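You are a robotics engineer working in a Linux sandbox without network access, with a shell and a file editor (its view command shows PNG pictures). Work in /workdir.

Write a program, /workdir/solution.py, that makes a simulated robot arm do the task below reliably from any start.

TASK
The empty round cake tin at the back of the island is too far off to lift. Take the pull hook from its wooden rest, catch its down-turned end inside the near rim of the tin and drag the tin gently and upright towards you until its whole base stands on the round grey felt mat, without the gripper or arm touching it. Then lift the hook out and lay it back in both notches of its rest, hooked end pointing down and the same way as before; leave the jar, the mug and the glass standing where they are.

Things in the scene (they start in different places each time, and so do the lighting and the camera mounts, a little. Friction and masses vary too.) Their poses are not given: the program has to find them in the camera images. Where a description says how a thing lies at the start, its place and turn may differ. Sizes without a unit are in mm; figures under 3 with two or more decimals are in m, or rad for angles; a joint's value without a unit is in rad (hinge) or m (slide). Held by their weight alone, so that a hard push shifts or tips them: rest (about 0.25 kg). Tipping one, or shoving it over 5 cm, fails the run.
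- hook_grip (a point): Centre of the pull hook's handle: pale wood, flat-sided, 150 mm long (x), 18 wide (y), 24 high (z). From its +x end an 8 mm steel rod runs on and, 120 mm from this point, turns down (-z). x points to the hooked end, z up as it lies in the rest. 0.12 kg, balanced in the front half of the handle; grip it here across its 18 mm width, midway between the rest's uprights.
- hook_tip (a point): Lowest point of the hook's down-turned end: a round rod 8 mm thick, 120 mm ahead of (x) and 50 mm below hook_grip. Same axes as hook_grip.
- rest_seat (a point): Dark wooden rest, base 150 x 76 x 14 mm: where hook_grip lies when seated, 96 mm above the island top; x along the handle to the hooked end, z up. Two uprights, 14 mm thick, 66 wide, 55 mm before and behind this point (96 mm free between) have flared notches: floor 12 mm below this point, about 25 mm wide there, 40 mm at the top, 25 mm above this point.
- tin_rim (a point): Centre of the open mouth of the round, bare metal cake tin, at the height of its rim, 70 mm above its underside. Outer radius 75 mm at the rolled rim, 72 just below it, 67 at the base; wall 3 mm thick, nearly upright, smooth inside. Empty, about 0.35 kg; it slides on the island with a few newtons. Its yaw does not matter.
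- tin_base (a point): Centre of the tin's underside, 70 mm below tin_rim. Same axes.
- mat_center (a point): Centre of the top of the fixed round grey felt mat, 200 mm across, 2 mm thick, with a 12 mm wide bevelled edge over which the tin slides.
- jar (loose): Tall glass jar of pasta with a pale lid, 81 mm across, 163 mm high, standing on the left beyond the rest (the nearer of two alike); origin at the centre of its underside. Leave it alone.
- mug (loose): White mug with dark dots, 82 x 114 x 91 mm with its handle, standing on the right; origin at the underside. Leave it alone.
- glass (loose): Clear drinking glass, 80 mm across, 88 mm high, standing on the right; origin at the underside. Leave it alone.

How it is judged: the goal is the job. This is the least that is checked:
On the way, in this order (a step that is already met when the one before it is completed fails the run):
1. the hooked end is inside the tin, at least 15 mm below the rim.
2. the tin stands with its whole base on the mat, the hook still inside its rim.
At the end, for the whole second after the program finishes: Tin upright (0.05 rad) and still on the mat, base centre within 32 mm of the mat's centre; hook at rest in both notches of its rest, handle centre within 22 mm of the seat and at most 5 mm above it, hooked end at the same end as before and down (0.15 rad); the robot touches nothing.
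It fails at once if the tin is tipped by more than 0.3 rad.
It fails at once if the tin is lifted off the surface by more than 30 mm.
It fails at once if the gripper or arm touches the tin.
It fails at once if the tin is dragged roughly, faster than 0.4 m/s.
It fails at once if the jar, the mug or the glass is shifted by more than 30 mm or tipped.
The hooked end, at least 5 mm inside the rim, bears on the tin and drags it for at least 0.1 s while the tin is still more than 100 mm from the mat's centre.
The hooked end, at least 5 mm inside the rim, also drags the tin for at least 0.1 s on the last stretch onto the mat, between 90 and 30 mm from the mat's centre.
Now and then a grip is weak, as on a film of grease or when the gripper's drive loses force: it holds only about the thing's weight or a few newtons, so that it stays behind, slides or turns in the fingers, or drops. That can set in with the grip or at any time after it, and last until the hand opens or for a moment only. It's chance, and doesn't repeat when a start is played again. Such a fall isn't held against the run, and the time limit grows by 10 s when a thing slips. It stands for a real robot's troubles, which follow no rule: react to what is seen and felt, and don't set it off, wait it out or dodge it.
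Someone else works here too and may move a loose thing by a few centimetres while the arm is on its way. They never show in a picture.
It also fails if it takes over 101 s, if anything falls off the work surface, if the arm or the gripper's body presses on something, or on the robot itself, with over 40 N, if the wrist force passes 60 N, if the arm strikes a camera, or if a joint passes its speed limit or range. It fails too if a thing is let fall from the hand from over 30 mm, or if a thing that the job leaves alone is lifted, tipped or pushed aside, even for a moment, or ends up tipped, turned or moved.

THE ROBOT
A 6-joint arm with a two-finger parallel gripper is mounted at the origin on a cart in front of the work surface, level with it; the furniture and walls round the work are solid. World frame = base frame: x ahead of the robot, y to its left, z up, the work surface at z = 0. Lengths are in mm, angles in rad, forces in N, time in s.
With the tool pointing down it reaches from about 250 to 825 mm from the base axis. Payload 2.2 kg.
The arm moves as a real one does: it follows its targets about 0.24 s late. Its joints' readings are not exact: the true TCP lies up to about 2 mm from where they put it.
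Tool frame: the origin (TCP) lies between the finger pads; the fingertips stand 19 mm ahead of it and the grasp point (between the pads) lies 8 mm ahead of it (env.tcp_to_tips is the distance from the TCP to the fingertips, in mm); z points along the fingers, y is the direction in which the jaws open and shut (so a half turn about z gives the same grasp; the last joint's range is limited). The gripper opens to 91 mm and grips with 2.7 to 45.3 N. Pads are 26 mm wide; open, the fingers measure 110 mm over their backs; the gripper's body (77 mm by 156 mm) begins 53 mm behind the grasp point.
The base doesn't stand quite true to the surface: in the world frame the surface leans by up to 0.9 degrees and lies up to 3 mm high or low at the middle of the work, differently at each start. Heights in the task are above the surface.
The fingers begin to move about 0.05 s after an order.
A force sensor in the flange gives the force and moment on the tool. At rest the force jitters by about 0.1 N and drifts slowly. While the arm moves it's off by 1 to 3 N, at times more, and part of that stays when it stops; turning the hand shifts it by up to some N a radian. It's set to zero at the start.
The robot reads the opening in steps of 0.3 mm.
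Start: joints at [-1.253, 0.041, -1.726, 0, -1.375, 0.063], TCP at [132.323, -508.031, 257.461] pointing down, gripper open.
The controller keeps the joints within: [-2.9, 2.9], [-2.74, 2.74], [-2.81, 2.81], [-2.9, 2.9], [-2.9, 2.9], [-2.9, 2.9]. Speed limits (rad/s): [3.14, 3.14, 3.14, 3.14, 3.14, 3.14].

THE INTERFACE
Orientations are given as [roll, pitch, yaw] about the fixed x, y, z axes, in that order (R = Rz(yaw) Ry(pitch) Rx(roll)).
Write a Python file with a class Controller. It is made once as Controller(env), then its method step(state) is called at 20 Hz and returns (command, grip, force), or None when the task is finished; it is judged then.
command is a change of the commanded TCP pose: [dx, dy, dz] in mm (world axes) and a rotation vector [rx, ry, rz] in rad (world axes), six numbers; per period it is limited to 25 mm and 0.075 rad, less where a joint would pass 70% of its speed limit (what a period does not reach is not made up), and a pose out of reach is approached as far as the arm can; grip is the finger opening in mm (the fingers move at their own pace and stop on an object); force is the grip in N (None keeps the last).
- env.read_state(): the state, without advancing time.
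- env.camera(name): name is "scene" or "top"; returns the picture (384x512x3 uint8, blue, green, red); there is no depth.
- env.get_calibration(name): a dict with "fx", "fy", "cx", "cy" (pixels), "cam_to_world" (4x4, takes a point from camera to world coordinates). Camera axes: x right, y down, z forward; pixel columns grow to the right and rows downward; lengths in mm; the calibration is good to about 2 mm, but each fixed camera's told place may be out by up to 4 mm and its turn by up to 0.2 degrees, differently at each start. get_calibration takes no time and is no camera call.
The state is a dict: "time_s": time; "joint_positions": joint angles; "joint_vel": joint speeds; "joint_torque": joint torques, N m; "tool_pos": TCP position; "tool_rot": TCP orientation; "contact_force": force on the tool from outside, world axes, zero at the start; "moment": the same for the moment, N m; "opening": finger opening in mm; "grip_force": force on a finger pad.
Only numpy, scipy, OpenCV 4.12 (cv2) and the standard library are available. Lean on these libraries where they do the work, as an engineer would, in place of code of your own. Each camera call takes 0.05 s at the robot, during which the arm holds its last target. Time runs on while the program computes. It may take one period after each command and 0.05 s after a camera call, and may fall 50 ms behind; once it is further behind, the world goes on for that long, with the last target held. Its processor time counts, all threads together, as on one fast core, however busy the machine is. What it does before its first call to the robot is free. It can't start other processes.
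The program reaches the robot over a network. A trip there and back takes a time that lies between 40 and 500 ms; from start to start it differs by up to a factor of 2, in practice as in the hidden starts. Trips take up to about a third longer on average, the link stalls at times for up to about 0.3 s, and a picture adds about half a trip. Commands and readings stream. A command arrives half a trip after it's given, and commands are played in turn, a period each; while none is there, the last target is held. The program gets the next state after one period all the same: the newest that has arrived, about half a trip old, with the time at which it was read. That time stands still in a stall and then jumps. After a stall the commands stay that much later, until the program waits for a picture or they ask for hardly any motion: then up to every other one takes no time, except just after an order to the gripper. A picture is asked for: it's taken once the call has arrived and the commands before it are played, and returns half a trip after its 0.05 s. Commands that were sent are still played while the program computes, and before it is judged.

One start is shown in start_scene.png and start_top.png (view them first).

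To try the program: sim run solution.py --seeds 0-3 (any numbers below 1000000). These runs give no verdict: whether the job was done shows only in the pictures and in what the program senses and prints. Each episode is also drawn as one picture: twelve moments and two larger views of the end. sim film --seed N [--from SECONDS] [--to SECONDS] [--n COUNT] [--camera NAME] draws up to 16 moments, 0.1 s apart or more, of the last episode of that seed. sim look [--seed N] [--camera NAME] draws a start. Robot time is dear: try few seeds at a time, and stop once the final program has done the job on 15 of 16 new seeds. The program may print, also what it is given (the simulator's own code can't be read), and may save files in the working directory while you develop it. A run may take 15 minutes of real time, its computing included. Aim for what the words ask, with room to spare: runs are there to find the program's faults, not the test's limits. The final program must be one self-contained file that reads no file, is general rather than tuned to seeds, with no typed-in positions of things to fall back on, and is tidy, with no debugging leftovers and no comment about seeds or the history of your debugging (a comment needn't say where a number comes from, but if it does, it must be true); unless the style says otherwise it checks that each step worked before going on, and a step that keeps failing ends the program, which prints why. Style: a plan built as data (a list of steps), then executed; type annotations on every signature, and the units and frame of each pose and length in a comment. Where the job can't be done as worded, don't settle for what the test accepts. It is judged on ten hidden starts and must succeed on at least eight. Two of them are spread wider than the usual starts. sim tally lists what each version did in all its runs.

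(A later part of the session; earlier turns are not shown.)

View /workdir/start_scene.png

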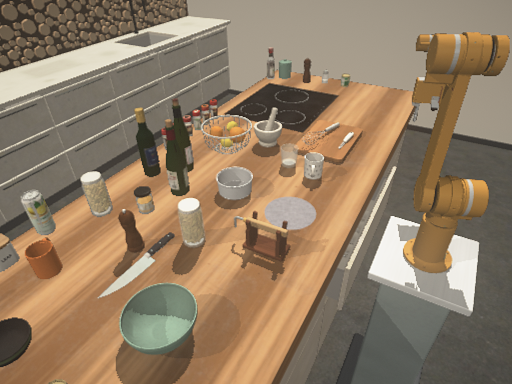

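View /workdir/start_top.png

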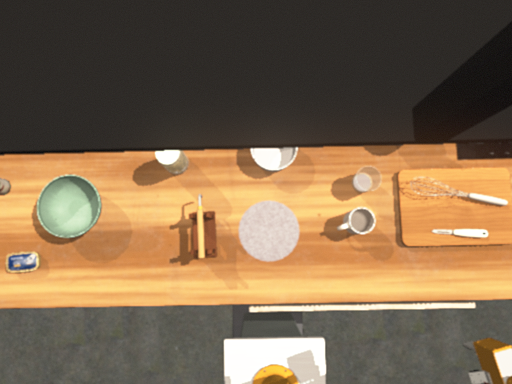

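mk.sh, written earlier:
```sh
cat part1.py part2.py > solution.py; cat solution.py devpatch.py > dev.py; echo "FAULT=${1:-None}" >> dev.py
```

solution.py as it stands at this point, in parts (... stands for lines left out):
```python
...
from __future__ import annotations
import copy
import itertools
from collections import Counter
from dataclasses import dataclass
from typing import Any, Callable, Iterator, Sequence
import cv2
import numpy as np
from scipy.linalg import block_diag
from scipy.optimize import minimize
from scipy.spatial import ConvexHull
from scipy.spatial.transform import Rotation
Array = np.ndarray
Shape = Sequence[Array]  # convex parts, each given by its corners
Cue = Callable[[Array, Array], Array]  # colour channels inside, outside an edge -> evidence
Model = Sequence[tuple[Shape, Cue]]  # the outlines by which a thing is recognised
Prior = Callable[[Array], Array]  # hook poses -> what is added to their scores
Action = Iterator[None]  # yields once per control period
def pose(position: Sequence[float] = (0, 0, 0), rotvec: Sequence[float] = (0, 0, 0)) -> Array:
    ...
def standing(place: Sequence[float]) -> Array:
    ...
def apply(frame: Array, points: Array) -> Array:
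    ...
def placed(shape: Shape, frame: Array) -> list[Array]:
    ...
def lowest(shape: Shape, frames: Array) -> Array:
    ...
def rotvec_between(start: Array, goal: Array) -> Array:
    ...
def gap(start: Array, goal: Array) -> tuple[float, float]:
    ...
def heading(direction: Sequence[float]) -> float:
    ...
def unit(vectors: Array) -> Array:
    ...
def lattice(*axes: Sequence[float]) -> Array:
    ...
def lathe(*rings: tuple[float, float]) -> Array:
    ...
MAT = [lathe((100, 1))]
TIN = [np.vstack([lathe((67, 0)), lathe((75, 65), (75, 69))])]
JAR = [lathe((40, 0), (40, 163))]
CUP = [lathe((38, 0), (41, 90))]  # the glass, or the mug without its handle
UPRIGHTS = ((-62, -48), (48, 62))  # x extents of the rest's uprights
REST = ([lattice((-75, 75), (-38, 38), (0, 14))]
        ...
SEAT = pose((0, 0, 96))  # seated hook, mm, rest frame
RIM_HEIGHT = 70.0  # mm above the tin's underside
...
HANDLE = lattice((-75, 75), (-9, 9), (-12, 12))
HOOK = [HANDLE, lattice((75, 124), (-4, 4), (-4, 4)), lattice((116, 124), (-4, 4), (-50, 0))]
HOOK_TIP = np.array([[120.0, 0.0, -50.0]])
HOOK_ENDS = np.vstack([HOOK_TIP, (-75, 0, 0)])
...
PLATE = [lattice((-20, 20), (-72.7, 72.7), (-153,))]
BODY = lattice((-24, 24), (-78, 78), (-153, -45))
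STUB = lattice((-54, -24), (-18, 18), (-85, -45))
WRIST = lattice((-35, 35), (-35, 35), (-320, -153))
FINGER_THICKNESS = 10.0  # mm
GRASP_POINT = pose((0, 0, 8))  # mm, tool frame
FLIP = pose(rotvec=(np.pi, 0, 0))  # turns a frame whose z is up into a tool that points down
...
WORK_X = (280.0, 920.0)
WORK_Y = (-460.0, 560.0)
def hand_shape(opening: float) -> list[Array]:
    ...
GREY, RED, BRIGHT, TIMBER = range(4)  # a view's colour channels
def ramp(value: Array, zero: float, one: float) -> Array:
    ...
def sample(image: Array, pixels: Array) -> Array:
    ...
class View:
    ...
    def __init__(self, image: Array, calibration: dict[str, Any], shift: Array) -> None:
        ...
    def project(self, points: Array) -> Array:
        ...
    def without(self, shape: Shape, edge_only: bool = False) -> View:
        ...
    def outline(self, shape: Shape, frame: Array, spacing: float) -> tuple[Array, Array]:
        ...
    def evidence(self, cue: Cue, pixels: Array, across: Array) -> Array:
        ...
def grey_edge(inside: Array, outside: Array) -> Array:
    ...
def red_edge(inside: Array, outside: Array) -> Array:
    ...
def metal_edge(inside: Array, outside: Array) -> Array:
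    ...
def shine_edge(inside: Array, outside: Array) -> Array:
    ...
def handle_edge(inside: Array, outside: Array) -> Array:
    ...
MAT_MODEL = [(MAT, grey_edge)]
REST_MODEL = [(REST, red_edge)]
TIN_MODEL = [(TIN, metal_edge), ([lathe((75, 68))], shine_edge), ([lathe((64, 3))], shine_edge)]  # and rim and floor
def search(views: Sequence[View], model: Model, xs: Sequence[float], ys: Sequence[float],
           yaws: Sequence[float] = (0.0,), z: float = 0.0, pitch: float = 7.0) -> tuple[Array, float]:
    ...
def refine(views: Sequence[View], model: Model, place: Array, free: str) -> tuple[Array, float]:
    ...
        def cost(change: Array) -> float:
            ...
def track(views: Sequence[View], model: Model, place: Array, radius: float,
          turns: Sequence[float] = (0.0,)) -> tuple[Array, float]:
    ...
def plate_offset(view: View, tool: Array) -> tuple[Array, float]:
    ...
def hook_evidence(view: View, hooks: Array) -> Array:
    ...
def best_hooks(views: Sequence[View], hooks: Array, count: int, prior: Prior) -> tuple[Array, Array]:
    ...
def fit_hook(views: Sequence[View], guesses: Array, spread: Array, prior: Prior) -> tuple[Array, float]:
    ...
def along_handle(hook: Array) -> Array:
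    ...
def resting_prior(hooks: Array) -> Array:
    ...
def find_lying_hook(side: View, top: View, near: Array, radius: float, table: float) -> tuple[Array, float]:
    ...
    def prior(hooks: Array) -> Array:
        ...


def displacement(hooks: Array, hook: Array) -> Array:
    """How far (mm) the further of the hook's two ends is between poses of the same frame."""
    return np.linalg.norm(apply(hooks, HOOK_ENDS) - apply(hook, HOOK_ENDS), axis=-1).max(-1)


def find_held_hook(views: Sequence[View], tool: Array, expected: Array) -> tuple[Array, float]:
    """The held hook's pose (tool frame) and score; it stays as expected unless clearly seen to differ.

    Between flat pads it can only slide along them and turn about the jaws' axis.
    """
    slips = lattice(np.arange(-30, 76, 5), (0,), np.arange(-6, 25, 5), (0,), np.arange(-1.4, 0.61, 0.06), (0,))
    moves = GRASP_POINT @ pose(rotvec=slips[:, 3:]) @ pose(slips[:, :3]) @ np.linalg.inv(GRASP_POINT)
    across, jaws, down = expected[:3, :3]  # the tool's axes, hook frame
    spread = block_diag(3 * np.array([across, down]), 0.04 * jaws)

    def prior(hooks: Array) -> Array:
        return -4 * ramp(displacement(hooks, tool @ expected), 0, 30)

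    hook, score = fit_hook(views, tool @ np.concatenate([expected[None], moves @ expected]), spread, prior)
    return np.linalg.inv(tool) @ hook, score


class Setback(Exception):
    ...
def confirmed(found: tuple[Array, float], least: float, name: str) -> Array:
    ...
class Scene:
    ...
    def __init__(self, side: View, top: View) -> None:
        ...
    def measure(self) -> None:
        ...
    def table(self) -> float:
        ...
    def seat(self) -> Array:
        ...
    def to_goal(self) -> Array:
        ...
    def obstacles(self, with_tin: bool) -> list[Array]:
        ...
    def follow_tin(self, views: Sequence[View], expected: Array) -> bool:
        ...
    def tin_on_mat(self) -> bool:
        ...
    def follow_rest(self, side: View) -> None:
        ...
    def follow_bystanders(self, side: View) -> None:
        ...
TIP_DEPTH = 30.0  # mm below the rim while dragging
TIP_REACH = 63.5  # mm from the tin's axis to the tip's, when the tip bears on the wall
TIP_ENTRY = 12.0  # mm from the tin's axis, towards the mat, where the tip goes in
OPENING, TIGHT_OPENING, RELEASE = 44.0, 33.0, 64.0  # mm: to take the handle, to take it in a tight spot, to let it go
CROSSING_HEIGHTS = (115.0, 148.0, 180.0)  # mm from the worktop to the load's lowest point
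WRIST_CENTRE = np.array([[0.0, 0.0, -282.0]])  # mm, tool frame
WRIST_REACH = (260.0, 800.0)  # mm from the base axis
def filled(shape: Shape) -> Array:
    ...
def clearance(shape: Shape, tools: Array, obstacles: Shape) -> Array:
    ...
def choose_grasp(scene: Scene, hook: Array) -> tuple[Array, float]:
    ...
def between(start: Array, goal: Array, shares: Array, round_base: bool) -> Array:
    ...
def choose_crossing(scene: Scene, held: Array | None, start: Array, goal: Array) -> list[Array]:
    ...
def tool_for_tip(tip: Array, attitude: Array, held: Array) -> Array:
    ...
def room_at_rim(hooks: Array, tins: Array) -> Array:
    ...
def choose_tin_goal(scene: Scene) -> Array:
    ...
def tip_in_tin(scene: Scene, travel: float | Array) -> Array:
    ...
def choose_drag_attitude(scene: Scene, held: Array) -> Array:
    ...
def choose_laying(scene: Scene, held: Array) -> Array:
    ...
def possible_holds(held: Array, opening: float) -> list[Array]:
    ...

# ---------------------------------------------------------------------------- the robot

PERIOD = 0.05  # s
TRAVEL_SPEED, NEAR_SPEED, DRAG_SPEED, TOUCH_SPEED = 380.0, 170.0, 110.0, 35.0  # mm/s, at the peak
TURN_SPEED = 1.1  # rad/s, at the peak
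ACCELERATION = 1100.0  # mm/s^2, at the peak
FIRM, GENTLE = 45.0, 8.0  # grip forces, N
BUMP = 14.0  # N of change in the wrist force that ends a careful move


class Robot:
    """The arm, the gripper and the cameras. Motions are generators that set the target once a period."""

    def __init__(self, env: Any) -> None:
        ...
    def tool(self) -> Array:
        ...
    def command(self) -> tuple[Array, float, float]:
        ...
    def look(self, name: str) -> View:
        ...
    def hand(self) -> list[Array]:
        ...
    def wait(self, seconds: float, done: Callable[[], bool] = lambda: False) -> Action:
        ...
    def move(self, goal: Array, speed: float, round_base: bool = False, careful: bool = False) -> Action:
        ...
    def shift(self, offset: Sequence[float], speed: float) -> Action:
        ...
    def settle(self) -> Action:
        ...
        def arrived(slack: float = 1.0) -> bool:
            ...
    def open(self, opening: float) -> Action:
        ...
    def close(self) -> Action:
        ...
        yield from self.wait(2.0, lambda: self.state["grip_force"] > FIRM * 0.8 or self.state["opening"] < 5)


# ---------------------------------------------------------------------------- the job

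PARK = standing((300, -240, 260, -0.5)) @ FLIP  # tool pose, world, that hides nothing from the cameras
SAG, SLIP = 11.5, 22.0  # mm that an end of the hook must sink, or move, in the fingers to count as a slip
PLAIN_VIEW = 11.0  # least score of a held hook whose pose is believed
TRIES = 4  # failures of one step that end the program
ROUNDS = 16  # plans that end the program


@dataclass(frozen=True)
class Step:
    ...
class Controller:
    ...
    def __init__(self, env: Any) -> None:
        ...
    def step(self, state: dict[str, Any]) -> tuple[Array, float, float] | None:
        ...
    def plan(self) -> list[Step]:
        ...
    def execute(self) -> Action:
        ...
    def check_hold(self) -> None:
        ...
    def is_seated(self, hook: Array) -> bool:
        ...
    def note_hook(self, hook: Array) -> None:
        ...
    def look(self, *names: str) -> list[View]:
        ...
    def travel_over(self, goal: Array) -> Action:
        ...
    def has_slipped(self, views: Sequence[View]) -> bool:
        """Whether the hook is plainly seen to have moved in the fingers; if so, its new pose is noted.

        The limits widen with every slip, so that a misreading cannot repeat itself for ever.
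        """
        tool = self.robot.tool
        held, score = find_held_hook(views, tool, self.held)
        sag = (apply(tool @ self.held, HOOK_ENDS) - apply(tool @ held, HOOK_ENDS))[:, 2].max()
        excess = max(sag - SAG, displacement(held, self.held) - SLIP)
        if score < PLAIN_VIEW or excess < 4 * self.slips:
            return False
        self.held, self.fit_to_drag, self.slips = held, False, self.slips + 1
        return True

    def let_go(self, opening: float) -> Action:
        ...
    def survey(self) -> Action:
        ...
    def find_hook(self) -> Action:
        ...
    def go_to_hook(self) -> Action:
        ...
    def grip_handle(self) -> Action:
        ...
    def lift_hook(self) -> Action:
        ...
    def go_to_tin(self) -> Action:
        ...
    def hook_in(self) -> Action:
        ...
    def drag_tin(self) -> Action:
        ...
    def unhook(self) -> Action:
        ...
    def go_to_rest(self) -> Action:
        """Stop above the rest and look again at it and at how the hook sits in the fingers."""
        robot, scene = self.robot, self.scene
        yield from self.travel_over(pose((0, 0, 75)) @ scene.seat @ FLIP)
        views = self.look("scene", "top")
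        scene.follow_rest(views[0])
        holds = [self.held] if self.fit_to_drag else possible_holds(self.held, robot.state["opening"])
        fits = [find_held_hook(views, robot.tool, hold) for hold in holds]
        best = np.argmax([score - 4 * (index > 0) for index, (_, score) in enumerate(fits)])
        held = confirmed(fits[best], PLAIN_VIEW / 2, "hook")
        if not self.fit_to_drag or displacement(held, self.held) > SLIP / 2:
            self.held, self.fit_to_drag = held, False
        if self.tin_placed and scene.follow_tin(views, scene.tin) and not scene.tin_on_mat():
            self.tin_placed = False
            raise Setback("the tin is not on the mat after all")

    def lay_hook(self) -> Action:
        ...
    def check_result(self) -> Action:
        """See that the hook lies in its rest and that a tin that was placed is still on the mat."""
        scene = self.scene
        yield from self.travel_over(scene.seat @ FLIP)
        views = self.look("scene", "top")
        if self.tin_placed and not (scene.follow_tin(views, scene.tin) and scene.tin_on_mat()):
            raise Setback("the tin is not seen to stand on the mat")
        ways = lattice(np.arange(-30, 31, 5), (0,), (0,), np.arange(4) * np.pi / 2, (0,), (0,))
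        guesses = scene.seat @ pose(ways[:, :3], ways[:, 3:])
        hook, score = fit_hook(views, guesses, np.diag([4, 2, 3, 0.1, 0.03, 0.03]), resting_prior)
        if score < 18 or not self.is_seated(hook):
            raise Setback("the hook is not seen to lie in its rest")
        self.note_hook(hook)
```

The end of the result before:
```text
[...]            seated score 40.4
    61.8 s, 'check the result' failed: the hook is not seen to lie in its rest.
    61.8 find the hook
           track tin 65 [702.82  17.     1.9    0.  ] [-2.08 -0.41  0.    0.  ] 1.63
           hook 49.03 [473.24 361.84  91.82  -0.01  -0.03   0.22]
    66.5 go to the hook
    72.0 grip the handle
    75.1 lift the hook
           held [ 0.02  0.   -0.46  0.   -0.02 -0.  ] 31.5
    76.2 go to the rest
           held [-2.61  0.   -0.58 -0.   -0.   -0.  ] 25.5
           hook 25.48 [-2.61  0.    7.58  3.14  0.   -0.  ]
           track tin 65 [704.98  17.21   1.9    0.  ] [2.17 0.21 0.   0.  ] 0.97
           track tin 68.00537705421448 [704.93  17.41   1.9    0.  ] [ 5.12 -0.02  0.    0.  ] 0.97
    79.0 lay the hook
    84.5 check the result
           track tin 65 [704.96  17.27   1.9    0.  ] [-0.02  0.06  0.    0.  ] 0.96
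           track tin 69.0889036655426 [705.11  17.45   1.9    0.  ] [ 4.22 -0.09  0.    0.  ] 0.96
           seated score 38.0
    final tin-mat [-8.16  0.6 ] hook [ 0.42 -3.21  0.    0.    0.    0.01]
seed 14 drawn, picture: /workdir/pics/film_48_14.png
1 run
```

```bash
cd /workdir; python3 - <<'E'
def rep(a,b):
    global s
    assert s.count(a)>=1,a
    s=s.replace(a,b)
def between(a,b,new):
    global s
    i=s.index(a); j=s.index(b,i); s=s[:i]+new+s[j:]
s=open('part1.py').read()
rep('''def find_held_hook''','''def sag(hook: Array, expected: Array) -> float:
    """How far (mm) the lower of a hook's ends hangs below where it is expected; poses in the world frame."""
    return (apply(expected, HOOK_ENDS) - apply(hook, HOOK_ENDS))[:, 2].max()


def find_held_hook''')
open('part1.py','w').write(s)
s=open('part2.py').read()
rep("FIRM, GENTLE = 45.0, 8.0","FIRM, GENTLE = 45.0, 6.0")
rep("PLAIN_VIEW = 11.0","PLAIN_VIEW = 14.0")
between("        held, score = find_held_hook(views, tool, self.held)","        if score < PLAIN_VIEW or",'''        expected = tool @ self.held
        if all(abs(unit(view.eye - expected[:3, 3]) @ expected[:3, 0]) > 0.7 for view in views):
            return False  # seen end on, the hook cannot be judged
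        held, score = find_held_hook(views, tool, self.held)
        excess = max(sag(tool @ held, expected) - SAG, displacement(held, self.held) - SLIP)
''')
between("        held = confirmed(fits[best]","        if self.tin_placed and scene.follow_tin",'''        held = confirmed(fits[best], 5, "hook")
        self.fit_to_drag &= displacement(held, self.held) < SLIP / 2
        if not self.fit_to_drag or sag(robot.tool @ held, robot.tool @ self.held) > 2:
            self.held = held  # better laid a little high than pressed in
''')
rep('''        if score < 18 or not self.is_seated(hook):
            raise Setback("the hook is not seen to lie in its rest")
        self.note_hook(hook)''','''        seated = score > 18 and self.is_seated(hook)
        if seated or score > 35:
            self.note_hook(hook)
        if not seated:
            raise Setback("the hook is not seen to lie properly in its rest")''')
open('part2.py','w').write(s)
E
sh mk.sh; sed -n 395,1100p solution.py
```

```text
    return np.linalg.norm(apply(hooks, HOOK_ENDS) - apply(hook, HOOK_ENDS), axis=-1).max(-1)


def sag(hook: Array, expected: Array) -> float:
    """How far (mm) the lower of a hook's ends hangs below where it is expected; poses in the world frame."""
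    return (apply(expected, HOOK_ENDS) - apply(hook, HOOK_ENDS))[:, 2].max()


def find_held_hook(views: Sequence[View], tool: Array, expected: Array) -> tuple[Array, float]:
    """The held hook's pose (tool frame) and score; it stays as expected unless clearly seen to differ.

    Between flat pads it can only slide along them and turn about the jaws' axis.
    """
    slips = lattice(np.arange(-30, 76, 5), (0,), np.arange(-6, 25, 5), (0,), np.arange(-1.4, 0.61, 0.06), (0,))
    moves = GRASP_POINT @ pose(rotvec=slips[:, 3:]) @ pose(slips[:, :3]) @ np.linalg.inv(GRASP_POINT)
    across, jaws, down = expected[:3, :3]  # the tool's axes, hook frame
    spread = block_diag(3 * np.array([across, down]), 0.04 * jaws)

    def prior(hooks: Array) -> Array:
        return -4 * ramp(displacement(hooks, tool @ expected), 0, 30)

    hook, score = fit_hook(views, tool @ np.concatenate([expected[None], moves @ expected]), spread, prior)
    return np.linalg.inv(tool) @ hook, score


class Setback(Exception):
    """A step did not work; the job is planned anew from what is then known."""


def confirmed(found: tuple[Array, float], least: float, name: str) -> Array:
    """The result of a fit, provided that its score is high enough."""
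    result, score = found
    if score < least:
        raise Setback(f"the {name} is not clearly seen (score {score:.2f})")
    return result


class Scene:
    """Places (world) of the things on the island, from a pair of unobstructed views."""

    def __init__(self, side: View, top: View) -> None:
        both = [side, top]
        self.side, self.top = side, top
        self.mat = confirmed(search(both, MAT_MODEL, WORK_X, WORK_Y), 0.3, "mat")
        off_mat = side.without(placed(MAT, standing(self.mat)), edge_only=True)
        self.tin = confirmed(search([off_mat], [(TIN, grey_edge)], WORK_X, WORK_Y), 0.4, "tin")
        yaws = np.linspace(-np.pi / 2, np.pi / 2, 20, endpoint=False)
        self.rest = confirmed(search(both, REST_MODEL, WORK_X, (-80, WORK_Y[1]), yaws, pitch=9), 0.12, "rest")
        self.measure()
        self.goal = self.mat  # where on the mat the tin is to stand
        self.bystanders: list[tuple[Shape, Array]] = []  # the jar, the mug and the glass
        known = placed(MAT, standing(self.mat)) + placed(TIN, standing(self.tin))
        for shape, ys, views in ((JAR, (0, WORK_Y[1]), [side]), (CUP, (WORK_Y[0], 0), both), (CUP, (WORK_Y[0], 0), both)):
            place, _ = search([view.without(known) for view in views], [(shape, grey_edge)], WORK_X, ys)
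            self.bystanders.append((shape, place))
            known += placed([lathe((62, 0), (62, 90))], standing(place))  # wide enough to cover a mug's handle

    def measure(self) -> None:
        """Fit the mat, the tin and the rest finely, with the cameras' present corrections."""
        both = [self.side, self.top]
        self.mat, _ = refine(both, MAT_MODEL, self.mat, "xyz")
        self.tin, _ = refine([self.side], TIN_MODEL, np.r_[self.tin[:2], self.mat[2:]], "xy")
        rest, _ = refine(both, REST_MODEL, self.rest, "xyzw")
        # The hook tells the rest's two ends apart, and shows its line more sharply than its own outline does.
        either_way = standing(rest) @ SEAT @ pose(rotvec=[(0, 0, 0), (0, 0, np.pi)])
        hook = confirmed(fit_hook(both, either_way, np.diag([4, 3, 3, 0, 0, 0.04]), resting_prior), 18, "hook")
        self.rest = np.r_[hook[:2, 3], (rest[2] + hook[2, 3] - SEAT[2, 3]) / 2, heading(hook[:, 0])]
        self.rest_as_seen, _ = refine([self.side], REST_MODEL, rest, "xyw")  # by the side view alone

    @property
    def table(self) -> float:
        """Height of the worktop (mm, world) about the middle of the work."""
        return (self.mat[2] + self.rest[2]) / 2

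    @property
    def seat(self) -> Array:
        """World pose of the hook when it lies in its rest."""
        return standing(self.rest) @ SEAT

    def to_goal(self) -> Array:
        """Level vector (mm, world) from the tin to its goal on the mat."""
        return np.r_[self.goal[:2] - self.tin[:2], 0]

    def obstacles(self, with_tin: bool) -> list[Array]:
        """Convex parts (mm, world) that the hand has to keep clear of."""
        things = [(REST, self.rest), *self.bystanders] + [(TIN, self.tin)] * with_tin
        return [part for shape, place in things for part in placed(shape, standing(place))]

    def follow_tin(self, views: Sequence[View], expected: Array) -> bool:
        """Update the tin, seen near an expected place or else on its way to the mat; False if it is not seen."""
        others = [part for shape, place in self.bystanders for part in placed(shape, standing(place))]
        views = [view.without(others).without(placed(MAT, standing(self.mat)), edge_only=True) for view in views]
        place, score = track(views, TIN_MODEL, expected, 65)
        if score * len(views) < 1.0:
            far_place, far_score = track(views, TIN_MODEL, (self.tin + self.mat) / 2, np.abs(self.to_goal()).max() / 2 + 65)
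            if far_score > max(1.2 * score, 0.7 / len(views)):
                place, score = far_place, far_score
        seen = score * len(views) > 0.45
        if seen:
            self.tin = place
        return bool(seen)

    def tin_on_mat(self) -> bool:
        """Whether the tin's base is well within the mat."""
        return bool(np.linalg.norm(self.mat[:2] - self.tin[:2]) < 25)

    def follow_rest(self, side: View) -> None:
        """Update the rest if it has been moved."""
        place, score = track([side], REST_MODEL, self.rest_as_seen, 55, (-0.24, -0.12, 0, 0.12, 0.24))
        change = place - self.rest_as_seen
        if score > 0.1 and (np.linalg.norm(change[:2]) > 5 or abs(change[3]) > 0.08):
            self.rest, self.rest_as_seen = self.rest + change, place

    def follow_bystanders(self, side: View) -> None:
        """Update those of the jar, the mug and the glass that are in plain view."""
        side = side.without(placed(MAT, standing(self.mat)) + placed(TIN, standing(self.tin)))
        for index, (shape, place) in enumerate(self.bystanders):
            moved, score = track([side], [(shape, grey_edge)], place, 50)
            if score > 0.4:
                self.bystanders[index] = (shape, moved)


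# ---------------------------------------------------------------------------- choosing poses

TIP_DEPTH = 30.0  # mm below the rim while dragging
TIP_REACH = 63.5  # mm from the tin's axis to the tip's, when the tip bears on the wall
TIP_ENTRY = 12.0  # mm from the tin's axis, towards the mat, where the tip goes in
OPENING, TIGHT_OPENING, RELEASE = 44.0, 33.0, 64.0  # mm: to take the handle, to take it in a tight spot, to let it go
CROSSING_HEIGHTS = (115.0, 148.0, 180.0)  # mm from the worktop to the load's lowest point
WRIST_CENTRE = np.array([[0.0, 0.0, -282.0]])  # mm, tool frame
WRIST_REACH = (260.0, 800.0)  # mm from the base axis


def filled(shape: Shape) -> Array:
    """Points about 12 mm apart that fill a shape made of boxes."""
    return np.vstack([lattice(*[np.linspace(low, high, int((high - low) / 12) + 2)
                                for low, high in zip(part.min(0), part.max(0))]) for part in shape])


def clearance(shape: Shape, tools: Array, obstacles: Shape) -> Array:
    """Per tool pose (world), the least distance (mm) of a shape (tool frame) from obstacles and the reach's limits."""
    points = apply(tools, filled(shape)).astype(np.float32)
    radius = np.linalg.norm(apply(tools, WRIST_CENTRE)[..., 0, :2], axis=-1)
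    least = np.minimum(radius - WRIST_REACH[0], WRIST_REACH[1] - radius)
    for part in obstacles:
        near = np.all((points > part.min(0) - 40) & (points < part.max(0) + 40), axis=-1)
        faces = ConvexHull(part).equations.astype(np.float32)
        distances = np.full(near.shape, 40, np.float32)
        distances[near] = (points[near] @ faces[:, :3].T + faces[:, 3]).max(1)
        least = np.minimum(least, distances.min(-1))
    return least


def choose_grasp(scene: Scene, hook: Array) -> tuple[Array, float]:
    """Tool pose (world) and opening (mm) for level jaws round the handle, as central and square as there is room for."""
    for opening, slides, leans, least in ((OPENING, (0,), (0,), 10),
                                          (OPENING, np.arange(-64, 65, 8), np.arange(-0.8, 0.81, 0.2), 5),
                                          (TIGHT_OPENING, np.arange(-68, 69, 4), np.arange(-0.8, 0.81, 0.2), 1)):
        slide, lean = lattice(slides, leans).T
        tools = (along_handle(hook) @ pose(np.outer(slide, (1, 0, 0)), np.outer(lean, (0, 1, 0)))
                 @ pose((0, 0, -1)) @ FLIP @ np.linalg.inv(GRASP_POINT))
        hand = hand_shape(opening)
        raised = np.maximum(scene.table + 5 - lowest(hand, tools), 0)
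        tools[:, 2, 3] += raised
        room = clearance(hand, tools[:, None] @ pose([(0, 0, 0), (0, 0, -50)]), scene.obstacles(with_tin=True)).min(1)
        tilt = np.arccos(np.clip(-tools[:, 2, 2], -1, 1))
        cost = 0.1 * np.abs(slide) + 6 * np.abs(lean) + 0.5 * raised + 30 * ramp(tilt, 0.6, 1.6)
        best = np.argmax(np.minimum(room, 12) - cost - 100 * (room < least))
        if room[best] >= least:
            return tools[best], opening
    raise Setback("there is no room for the fingers round the handle")


def between(start: Array, goal: Array, shares: Array, round_base: bool) -> Array:
    """World poses at shares of the way from one to another, straight or on an arc round the base."""
    ends = np.array([start, goal])
    bearings = np.arctan2(ends[:, 1, 3], ends[:, 0, 3]) * round_base
    first, last = pose(rotvec=np.outer(-bearings, (0, 0, 1))) @ ends
    poses = pose(rotvec=np.outer(shares, rotvec_between(first, last))) @ first
    poses[:, :3, 3] = np.outer(1 - shares, first[:3, 3]) + np.outer(shares, last[:3, 3])
    return pose(rotvec=np.outer(np.interp(shares, (0, 1), bearings), (0, 0, 1))) @ poses


def choose_crossing(scene: Scene, held: Array | None, start: Array, goal: Array) -> list[Array]:
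    """Tool poses (world) above the start and the goal with a clear way between them.

    The hook is carried as low as there is room for; the empty hand passes over everything.
    """
    load = hand_shape(OPENING) + ([] if held is None else placed(HOOK, held))
    _, jar = scene.bystanders[0]
    obstacles = scene.obstacles(with_tin=True) + placed([lathe((65, 0), (65, 163))], standing(jar))
    for height in CROSSING_HEIGHTS[-1:] if held is None else CROSSING_HEIGHTS:
        ends = [pose((0, 0, max(scene.table + height - lowest(load, tool), 0))) @ tool for tool in (start, goal)]
        if clearance(load, between(*ends, np.linspace(0, 1, 25), round_base=True), obstacles).min() > 22:
            break
    return ends


def tool_for_tip(tip: Array, attitude: Array, held: Array) -> Array:
    """Tool pose(s) (world) that hold the hook at an attitude, its tip at world point(s) in mm."""
    return pose(tip) @ attitude @ pose(-HOOK_TIP[0]) @ np.linalg.inv(held)


def room_at_rim(hooks: Array, tins: Array) -> Array:
    """Gap (mm) between the tip of a hook lowered to each pose and the rim of a tin at each place, all world."""
    distance = np.linalg.norm(apply(hooks, HOOK_TIP)[..., 0, :2] - tins[..., :2], axis=-1)
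    return np.maximum(distance - 79, TIP_REACH - 4 - distance)


def choose_tin_goal(scene: Scene) -> Array:
    """The tin's place on the mat: the centre, unless its rim would there be in the way of the seated hook's tip."""
    offsets = lattice(np.arange(-12, 13, 2), np.arange(-12, 13, 2), (0,), (0,))
    sizes = np.linalg.norm(offsets, axis=1)
    room = room_at_rim(scene.seat, scene.mat + offsets)
    return scene.mat + offsets[np.argmax(np.minimum(room, 14) - 0.3 * sizes - 100 * (sizes > 12))]


def tip_in_tin(scene: Scene, travel: float | Array) -> Array:
    """World point(s) at dragging depth, `travel` mm from the tin's axis towards the mat."""
    return scene.tin[:3] + (0, 0, RIM_HEIGHT - TIP_DEPTH) + np.multiply.outer(travel, unit(scene.to_goal()))


def choose_drag_attitude(scene: Scene, held: Array) -> Array:
    """The hook's turn (a pose at the origin, world) for the drag.

    It is clear of everything, near the pull's line, nearly level, and leaves the tin in the side camera's view.
    """
    pull = heading(-scene.to_goal())
    pitch, yaw = lattice((0.1, 0.3, 0.5), np.arange(max(pull - 1.8, -1.4), min(pull + 1.8, 1.5), 0.12)).T
    attitudes = pose(rotvec=Rotation.from_euler("yz", np.c_[pitch, yaw]).as_rotvec())
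    tips = tip_in_tin(scene, np.linspace(TIP_ENTRY, np.linalg.norm(scene.to_goal()) + TIP_REACH + 10, 6))
    tools = tool_for_tip(tips, attitudes[:, None], held)
    room = clearance(hand_shape(18) + placed(HOOK, held), tools, scene.obstacles(with_tin=False)).min(1)
    best = np.argmax(np.minimum(room, 24) - 5 * np.abs(yaw - np.clip(pull, -0.2, 0.9)) - 20 * pitch)
    if room[best] < 4:
        raise Setback("there is no room to drag the tin")
    return attitudes[best]


def choose_laying(scene: Scene, held: Array) -> Array:
    """Tool pose (world) that lays the hook in both notches.

    A hook that is askew in the fingers is laid as straight as the hand has room for and settles
    when let go. One that is upside down is laid on its side, to be turned further next time.
    """
    shift, pitch, roll, face = lattice(np.arange(-24, 25, 4), (-0.25, -0.12, 0, 0.12, 0.25),
                                       (-0.4, -0.2, 0, 0.2, 0.4), (-np.pi / 2, 0, np.pi / 2)).T
    rise = 62 * np.abs(np.sin(pitch)) + 8 * np.abs(np.sin(roll)) + 1
    turns = Rotation.from_euler("xy", np.c_[roll + face, pitch]).as_rotvec()
    tools = scene.seat @ pose(np.c_[shift, 0 * shift, rise], turns) @ np.linalg.inv(held)
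    cost = 0.2 * np.abs(shift) + 4 * (np.abs(shift) > 12) + 20 * np.abs(pitch) + 12 * np.abs(roll) + 20 * np.abs(face)
    usable = np.flatnonzero(tools[:, 2, 2] < -np.cos(1.25))  # the hand leans no further than this
    if not usable.size:
        raise Setback("the hand cannot lean far enough to lay the hook")
    usable = usable[np.argsort(cost[usable])[:250]]
    tools, cost, hand = tools[usable], cost[usable], hand_shape(RELEASE)
    room = np.minimum(clearance(hand, tools, scene.obstacles(with_tin=True)), lowest(hand, tools) - scene.table)
    best = np.argmax(2 * np.minimum(room, 8) + np.minimum(room_at_rim(tools @ held, scene.tin), 6) - cost)
    if room[best] < 1:
        raise Setback("there is no room for the hand at the rest")
    return tools[best]


def possible_holds(held: Array, opening: float) -> list[Array]:
    """Hook poses (tool frame) along the same line whose width matches an opening in mm, the nearest first."""
    along = unit(held[:3, 0] * (1, 0, 1))
    square = pose(held[:3, 3] * (1, 0, 1), (0, -np.arcsin(along[2]), 0)) @ FLIP
< truncated lines 268-370 >
...end the program


@dataclass(frozen=True)
class Step:
    """One step of a plan; it raises Setback if its own check finds that it did not work."""
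    name: str
    run: Callable[[], Action]


class Controller:
    """Builds the plan for the present situation, runs it, and plans again after a setback."""

    def __init__(self, env: Any) -> None:
        self.robot = Robot(env)
        self.scene: Scene | None = None
        self.calibrated = False
        self.hook: Array | None = None  # world pose of the hook while it lies in a known place
        self.held: Array | None = None  # its pose in the tool frame while it is held
        self.opening = OPENING  # mm, with which the handle was last taken
        self.fit_to_drag = False  # the hold is square and has not slipped
        self.attitude = pose()  # the hook's turn for the drag, world
        self.slips = 0  # slips seen so far
        self.tin_placed = False
        self.job = self.execute()

    def step(self, state: dict[str, Any]) -> tuple[Array, float, float] | None:
        """One control period."""
        self.robot.state = state
        try:
            next(self.job)
        except StopIteration:
            return None
        return self.robot.command()

    def plan(self) -> list[Step]:
        """The steps that lead on from what is known now; none once the job is done."""
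        fetch = [Step("go to the hook", self.go_to_hook), Step("grip the handle", self.grip_handle),
                 Step("lift the hook", self.lift_hook)]
        pull = [Step("go to the tin", self.go_to_tin), Step("hook in", self.hook_in),
                Step("drag the tin", self.drag_tin), Step("unhook", self.unhook)]
        stow = [Step("go to the rest", self.go_to_rest), Step("lay the hook", self.lay_hook),
                Step("check the result", self.check_result)]
        if self.scene is None:
            return [Step("survey", self.survey), *fetch, *pull, *stow]
        if self.held is not None:
            return pull + stow if self.fit_to_drag and not self.tin_placed else stow
        if self.hook is None:
            return [Step("find the hook", self.find_hook)]
        return [] if self.tin_placed and self.is_seated(self.hook) else fetch

    def execute(self) -> Action:
        """Run plans until the job is done or a step keeps failing."""
        failures: Counter[str] = Counter()
        for _ in range(ROUNDS):
            steps = self.plan()
            if not steps:
                print("Done: the tin is on the mat and the hook is in its rest.")
                return
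            for step in steps:
                try:
                    for _ in step.run():
                        yield
                        self.check_hold()
                except Setback as setback:
                    failures[step.name] += 1
                    print(f"{self.robot.state['time_s']:.1f} s, '{step.name}' failed: {setback}.")
                    if failures[step.name] == TRIES:
                        print(f"Stopping: '{step.name}' has failed {TRIES} times.")
                        return
                    break
        print(f"Stopping: the job is not done after {ROUNDS} plans.")

    # Helpers.

    def check_hold(self) -> None:
        """Notice, every period, fingers that have closed on nothing."""
        if self.held is not None and self.robot.state["opening"] < 12:
            self.held = None
            raise Setback("the hook fell out of the fingers")

    def is_seated(self, hook: Array) -> bool:
        """Whether a hook pose (world) is in both notches, the right way round."""
        offset = np.linalg.inv(self.scene.seat) @ hook
        roll, pitch, yaw = Rotation.from_matrix(offset[:3, :3]).as_rotvec()
        return bool(np.all(np.abs(np.r_[offset[:3, 3], roll, pitch, yaw]) < (16, 9, 9, 0.25, 0.1, 0.15)))

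    def note_hook(self, hook: Array) -> None:
        """Note where the hook lies (world pose); in the rest, its height and tilt are the seat's."""
        if self.is_seated(hook):
            hook = standing((*hook[:2, 3], self.scene.seat[2, 3], heading(hook[:, 0])))
        self.hook = hook

    def look(self, *names: str) -> list[View]:
        """New pictures, without what the hand covers."""
        return [self.robot.look(name).without(self.robot.hand()) for name in names]

    def travel_over(self, goal: Array) -> Action:
        """Rise until hand and hook clear everything, cross to above a tool pose (world), and stop there."""
        robot = self.robot
        up, over = choose_crossing(self.scene, self.held, robot.target, goal)
        yield from robot.move(up, NEAR_SPEED)
        bearing = heading(up[:3, 3])
        if abs(heading((pose(rotvec=(0, 0, -bearing)) @ up)[:, 0])) > 1.8:  # unwind the last joint first
            yield from robot.move(pose(up[:3, 3], (0, 0, bearing)) @ FLIP, NEAR_SPEED)
        yield from robot.move(over, TRAVEL_SPEED, round_base=True)
        yield from robot.settle()

    def has_slipped(self, views: Sequence[View]) -> bool:
        """Whether the hook is plainly seen to have moved in the fingers; if so, its new pose is noted.

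        The limits widen with every slip, so that a misreading cannot repeat itself for ever.
        """
        tool = self.robot.tool
        expected = tool @ self.held
        if all(abs(unit(view.eye - expected[:3, 3]) @ expected[:3, 0]) > 0.7 for view in views):
            return False  # seen end on, the hook cannot be judged
        held, score = find_held_hook(views, tool, self.held)
        excess = max(sag(tool @ held, expected) - SAG, displacement(held, self.held) - SLIP)
        if score < PLAIN_VIEW or excess < 4 * self.slips:
            return False
        self.held, self.fit_to_drag, self.slips = held, False, self.slips + 1
        return True

    def let_go(self, opening: float) -> Action:
        """Once the arm has caught up, open the fingers to `opening` mm and draw them back along their own axis."""
        self.held = self.hook = None
        yield from self.robot.wait(0.35)
        yield from self.robot.open(opening)
        yield from self.robot.move(self.robot.target @ pose((0, 0, -80)), NEAR_SPEED)

    # Steps.

    def survey(self) -> Action:
        """Find everything while the arm is still out of the way."""
        self.scene = Scene(self.robot.look("scene"), self.robot.look("top"))
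        self.hook = self.scene.seat
        yield

    def find_hook(self) -> Action:
        """Clear the cameras' view and find the hook wherever it has come to lie."""
        scene, last_held = self.scene, self.robot.tool[:3, 3]
        yield from self.travel_over(PARK)
        views = self.look("scene", "top")
        scene.follow_rest(views[0])
        if not scene.follow_tin(views, scene.tin):
            raise Setback("the tin is not clearly seen")
        self.tin_placed = scene.tin_on_mat()
        found = find_lying_hook(*views, last_held, 190, scene.table)
        if found[1] < 32:
            middle = (scene.rest[:3] + scene.mat[:3]) / 2
            found = max(found, find_lying_hook(*views, middle, 330, scene.table), key=lambda fit: fit[1])
        self.note_hook(confirmed(found, 25, "hook"))

    def go_to_hook(self) -> Action:
        """Stop above the hook; there, correct the cameras against the hand and see whether the rest has moved."""
        robot, scene = self.robot, self.scene
        grasp, robot.grip = choose_grasp(scene, self.hook)
        yield from self.travel_over(grasp @ pose((0, 0, -70)))
        if self.calibrated:
            return
        views = [robot.look("scene"), robot.look("top")]
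        for view in views:
            offset, score = plate_offset(view, robot.tool)
            if score > 0.2:
                view.shift += offset
        self.calibrated = True
        scene.measure()
        scene.follow_rest(views[0].without(robot.hand()))
        self.hook = scene.seat

    def grip_handle(self) -> Action:
        """Close on the handle, and check its width and the fingers' force."""
        robot, hook = self.robot, self.hook
        grasp, self.opening = choose_grasp(self.scene, hook)
        robot.grip, self.hook = self.opening, None
        yield from robot.move(grasp @ pose((0, 0, -45)), NEAR_SPEED)
        yield from robot.move(grasp, NEAR_SPEED / 2, careful=True)
        yield from robot.settle()
        yield from robot.close()
        opening, force = robot.state["opening"], robot.state["grip_force"]
        if not 15 < opening < 32 or force < FIRM / 2:
            yield from self.let_go(self.opening)
            self.hook = hook if 15 < opening < 20 and self.is_seated(hook) else None
            raise Setback(f"the fingers closed to {opening:.0f} mm with {force:.0f} N")
        self.held = possible_holds(np.linalg.inv(grasp) @ hook, opening)[0]
        distance, angle = gap(self.held, GRASP_POINT @ FLIP)
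        self.fit_to_drag = distance < 20 and angle < 0.2

    def lift_hook(self) -> Action:
        """Raise the hook a little and see that it has come along; if not, set it down again."""
        robot, grasp = self.robot, self.robot.target
        yield from robot.shift((0, 0, 22), NEAR_SPEED)
        yield from robot.settle()
        if self.has_slipped(self.look("scene", "top")):
            robot.force = GENTLE
            yield from robot.move(grasp, TOUCH_SPEED)
            yield from self.let_go(self.opening)
            raise Setback("the hook slipped in the fingers")

    def go_to_tin(self) -> Action:
        """Stop above the tin and look again at it, at its neighbours and at the hook."""
        scene = self.scene
        scene.goal = choose_tin_goal(scene)
        attitude = choose_drag_attitude(scene, self.held)
        yield from self.travel_over(tool_for_tip(tip_in_tin(scene, TIP_ENTRY), attitude, self.held))
        views = self.look("scene")
        scene.follow_tin(views, scene.tin)
        scene.follow_bystanders(views[0])
        if self.has_slipped(views):
            raise Setback("the hook slipped in the fingers")
        self.attitude = choose_drag_attitude(scene, self.held)

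    def hook_in(self) -> Action:
        """Lower the tip into the tin, and check that the tin is round it."""
        robot, scene = self.robot, self.scene
        tip = tip_in_tin(scene, TIP_ENTRY)
        entry = tool_for_tip(tip, self.attitude, self.held)
        if gap(robot.target, entry)[1] > 0.15:
            yield from self.travel_over(entry)
        yield from robot.move(pose((0, 0, robot.target[2, 3] - entry[2, 3])) @ entry, NEAR_SPEED)
        yield from robot.move(entry, NEAR_SPEED, careful=True)
        yield from robot.settle()
        scene.follow_tin(self.look("scene"), scene.tin)
        if np.linalg.norm(tip[:2] - scene.tin[:2]) > TIP_REACH:
            raise Setback("the tip is not inside the tin")

    def drag_tin(self) -> Action:
        """Pull the tin onto the mat, look, and pull on if it is a little short."""
        robot, scene = self.robot, self.scene
        yield from robot.move(tool_for_tip(tip_in_tin(scene, TIP_REACH - 8), self.attitude, self.held), DRAG_SPEED)
        pull = unit(scene.to_goal())
        tip = tip_in_tin(scene, np.linalg.norm(scene.to_goal()) + TIP_REACH)
        for _ in range(2):
            yield from robot.move(tool_for_tip(tip, self.attitude, self.held), DRAG_SPEED, careful=True)
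            yield from robot.settle()
            if not scene.follow_tin(self.look("scene", "top"), scene.goal):
                scene.tin = scene.goal  # hidden by the arm; it is looked at again from above the rest
            short = scene.to_goal() @ pull
            if not 7 < short < 25:
                break
            tip = tip + short * pull
        self.tin_placed = scene.tin_on_mat()
        if not self.tin_placed:
            self.fit_to_drag = False
            yield from self.unhook()
            raise Setback(f"the tin is {np.linalg.norm(scene.to_goal()):.0f} mm from its goal on the mat")

    def unhook(self) -> Action:
        """Free the tip from the wall and lift it above the rim."""
        robot = self.robot
        tip = apply(robot.target @ self.held, HOOK_TIP)[0]
        yield from robot.shift(np.r_[18 * unit(self.scene.tin[:2] - tip[:2]), 0], DRAG_SPEED)
        yield from robot.move(pose((0, 0, TIP_DEPTH + 20)) @ robot.target, DRAG_SPEED, careful=True)

    def go_to_rest(self) -> Action:
        """Stop above the rest and look again at it and at how the hook sits in the fingers."""
        robot, scene = self.robot, self.scene
        yield from self.travel_over(pose((0, 0, 75)) @ scene.seat @ FLIP)
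        views = self.look("scene", "top")
        scene.follow_rest(views[0])
        holds = [self.held] if self.fit_to_drag else possible_holds(self.held, robot.state["opening"])
        fits = [find_held_hook(views, robot.tool, hold) for hold in holds]
        best = np.argmax([score - 4 * (index > 0) for index, (_, score) in enumerate(fits)])
        held = confirmed(fits[best], 5, "hook")
        self.fit_to_drag &= displacement(held, self.held) < SLIP / 2
        if not self.fit_to_drag or sag(robot.tool @ held, robot.tool @ self.held) > 2:
            self.held = held  # better laid a little high than pressed in
        if self.tin_placed and scene.follow_tin(views, scene.tin) and not scene.tin_on_mat():
            self.tin_placed = False
            raise Setback("the tin is not on the mat after all")

    def lay_hook(self) -> Action:
        """Lower the hook into the notches, the last bit slowly and with a yielding grip, and let go."""
        robot = self.robot
        laying = choose_laying(self.scene, self.held)
        if gap(robot.target, laying)[1] > 0.1:
            yield from self.travel_over(laying)
        yield from robot.move(pose((0, 0, 60)) @ laying, NEAR_SPEED)
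        yield from robot.move(pose((0, 0, 10)) @ laying, NEAR_SPEED / 2, careful=True)
        robot.force = GENTLE
        yield from robot.move(laying, TOUCH_SPEED)
        yield from self.let_go(RELEASE)

    def check_result(self) -> Action:
        """See that the hook lies in its rest and that a tin that was placed is still on the mat."""
        scene = self.scene
        yield from self.travel_over(scene.seat @ FLIP)
        views = self.look("scene", "top")
        if self.tin_placed and not (scene.follow_tin(views, scene.tin) and scene.tin_on_mat()):
            raise Setback("the tin is not seen to stand on the mat")
        ways = lattice(np.arange(-30, 31, 5), (0,), (0,), np.arange(4) * np.pi / 2, (0,), (0,))
        guesses = scene.seat @ pose(ways[:, :3], ways[:, 3:])
        hook, score = fit_hook(views, guesses, np.diag([4, 2, 3, 0.1, 0.03, 0.03]), resting_prior)
        seated = score > 18 and self.is_seated(hook)
        if seated or score > 35:
            self.note_hook(hook)
        if not seated:
            raise Setback("the hook is not seen to lie properly in its rest")
```

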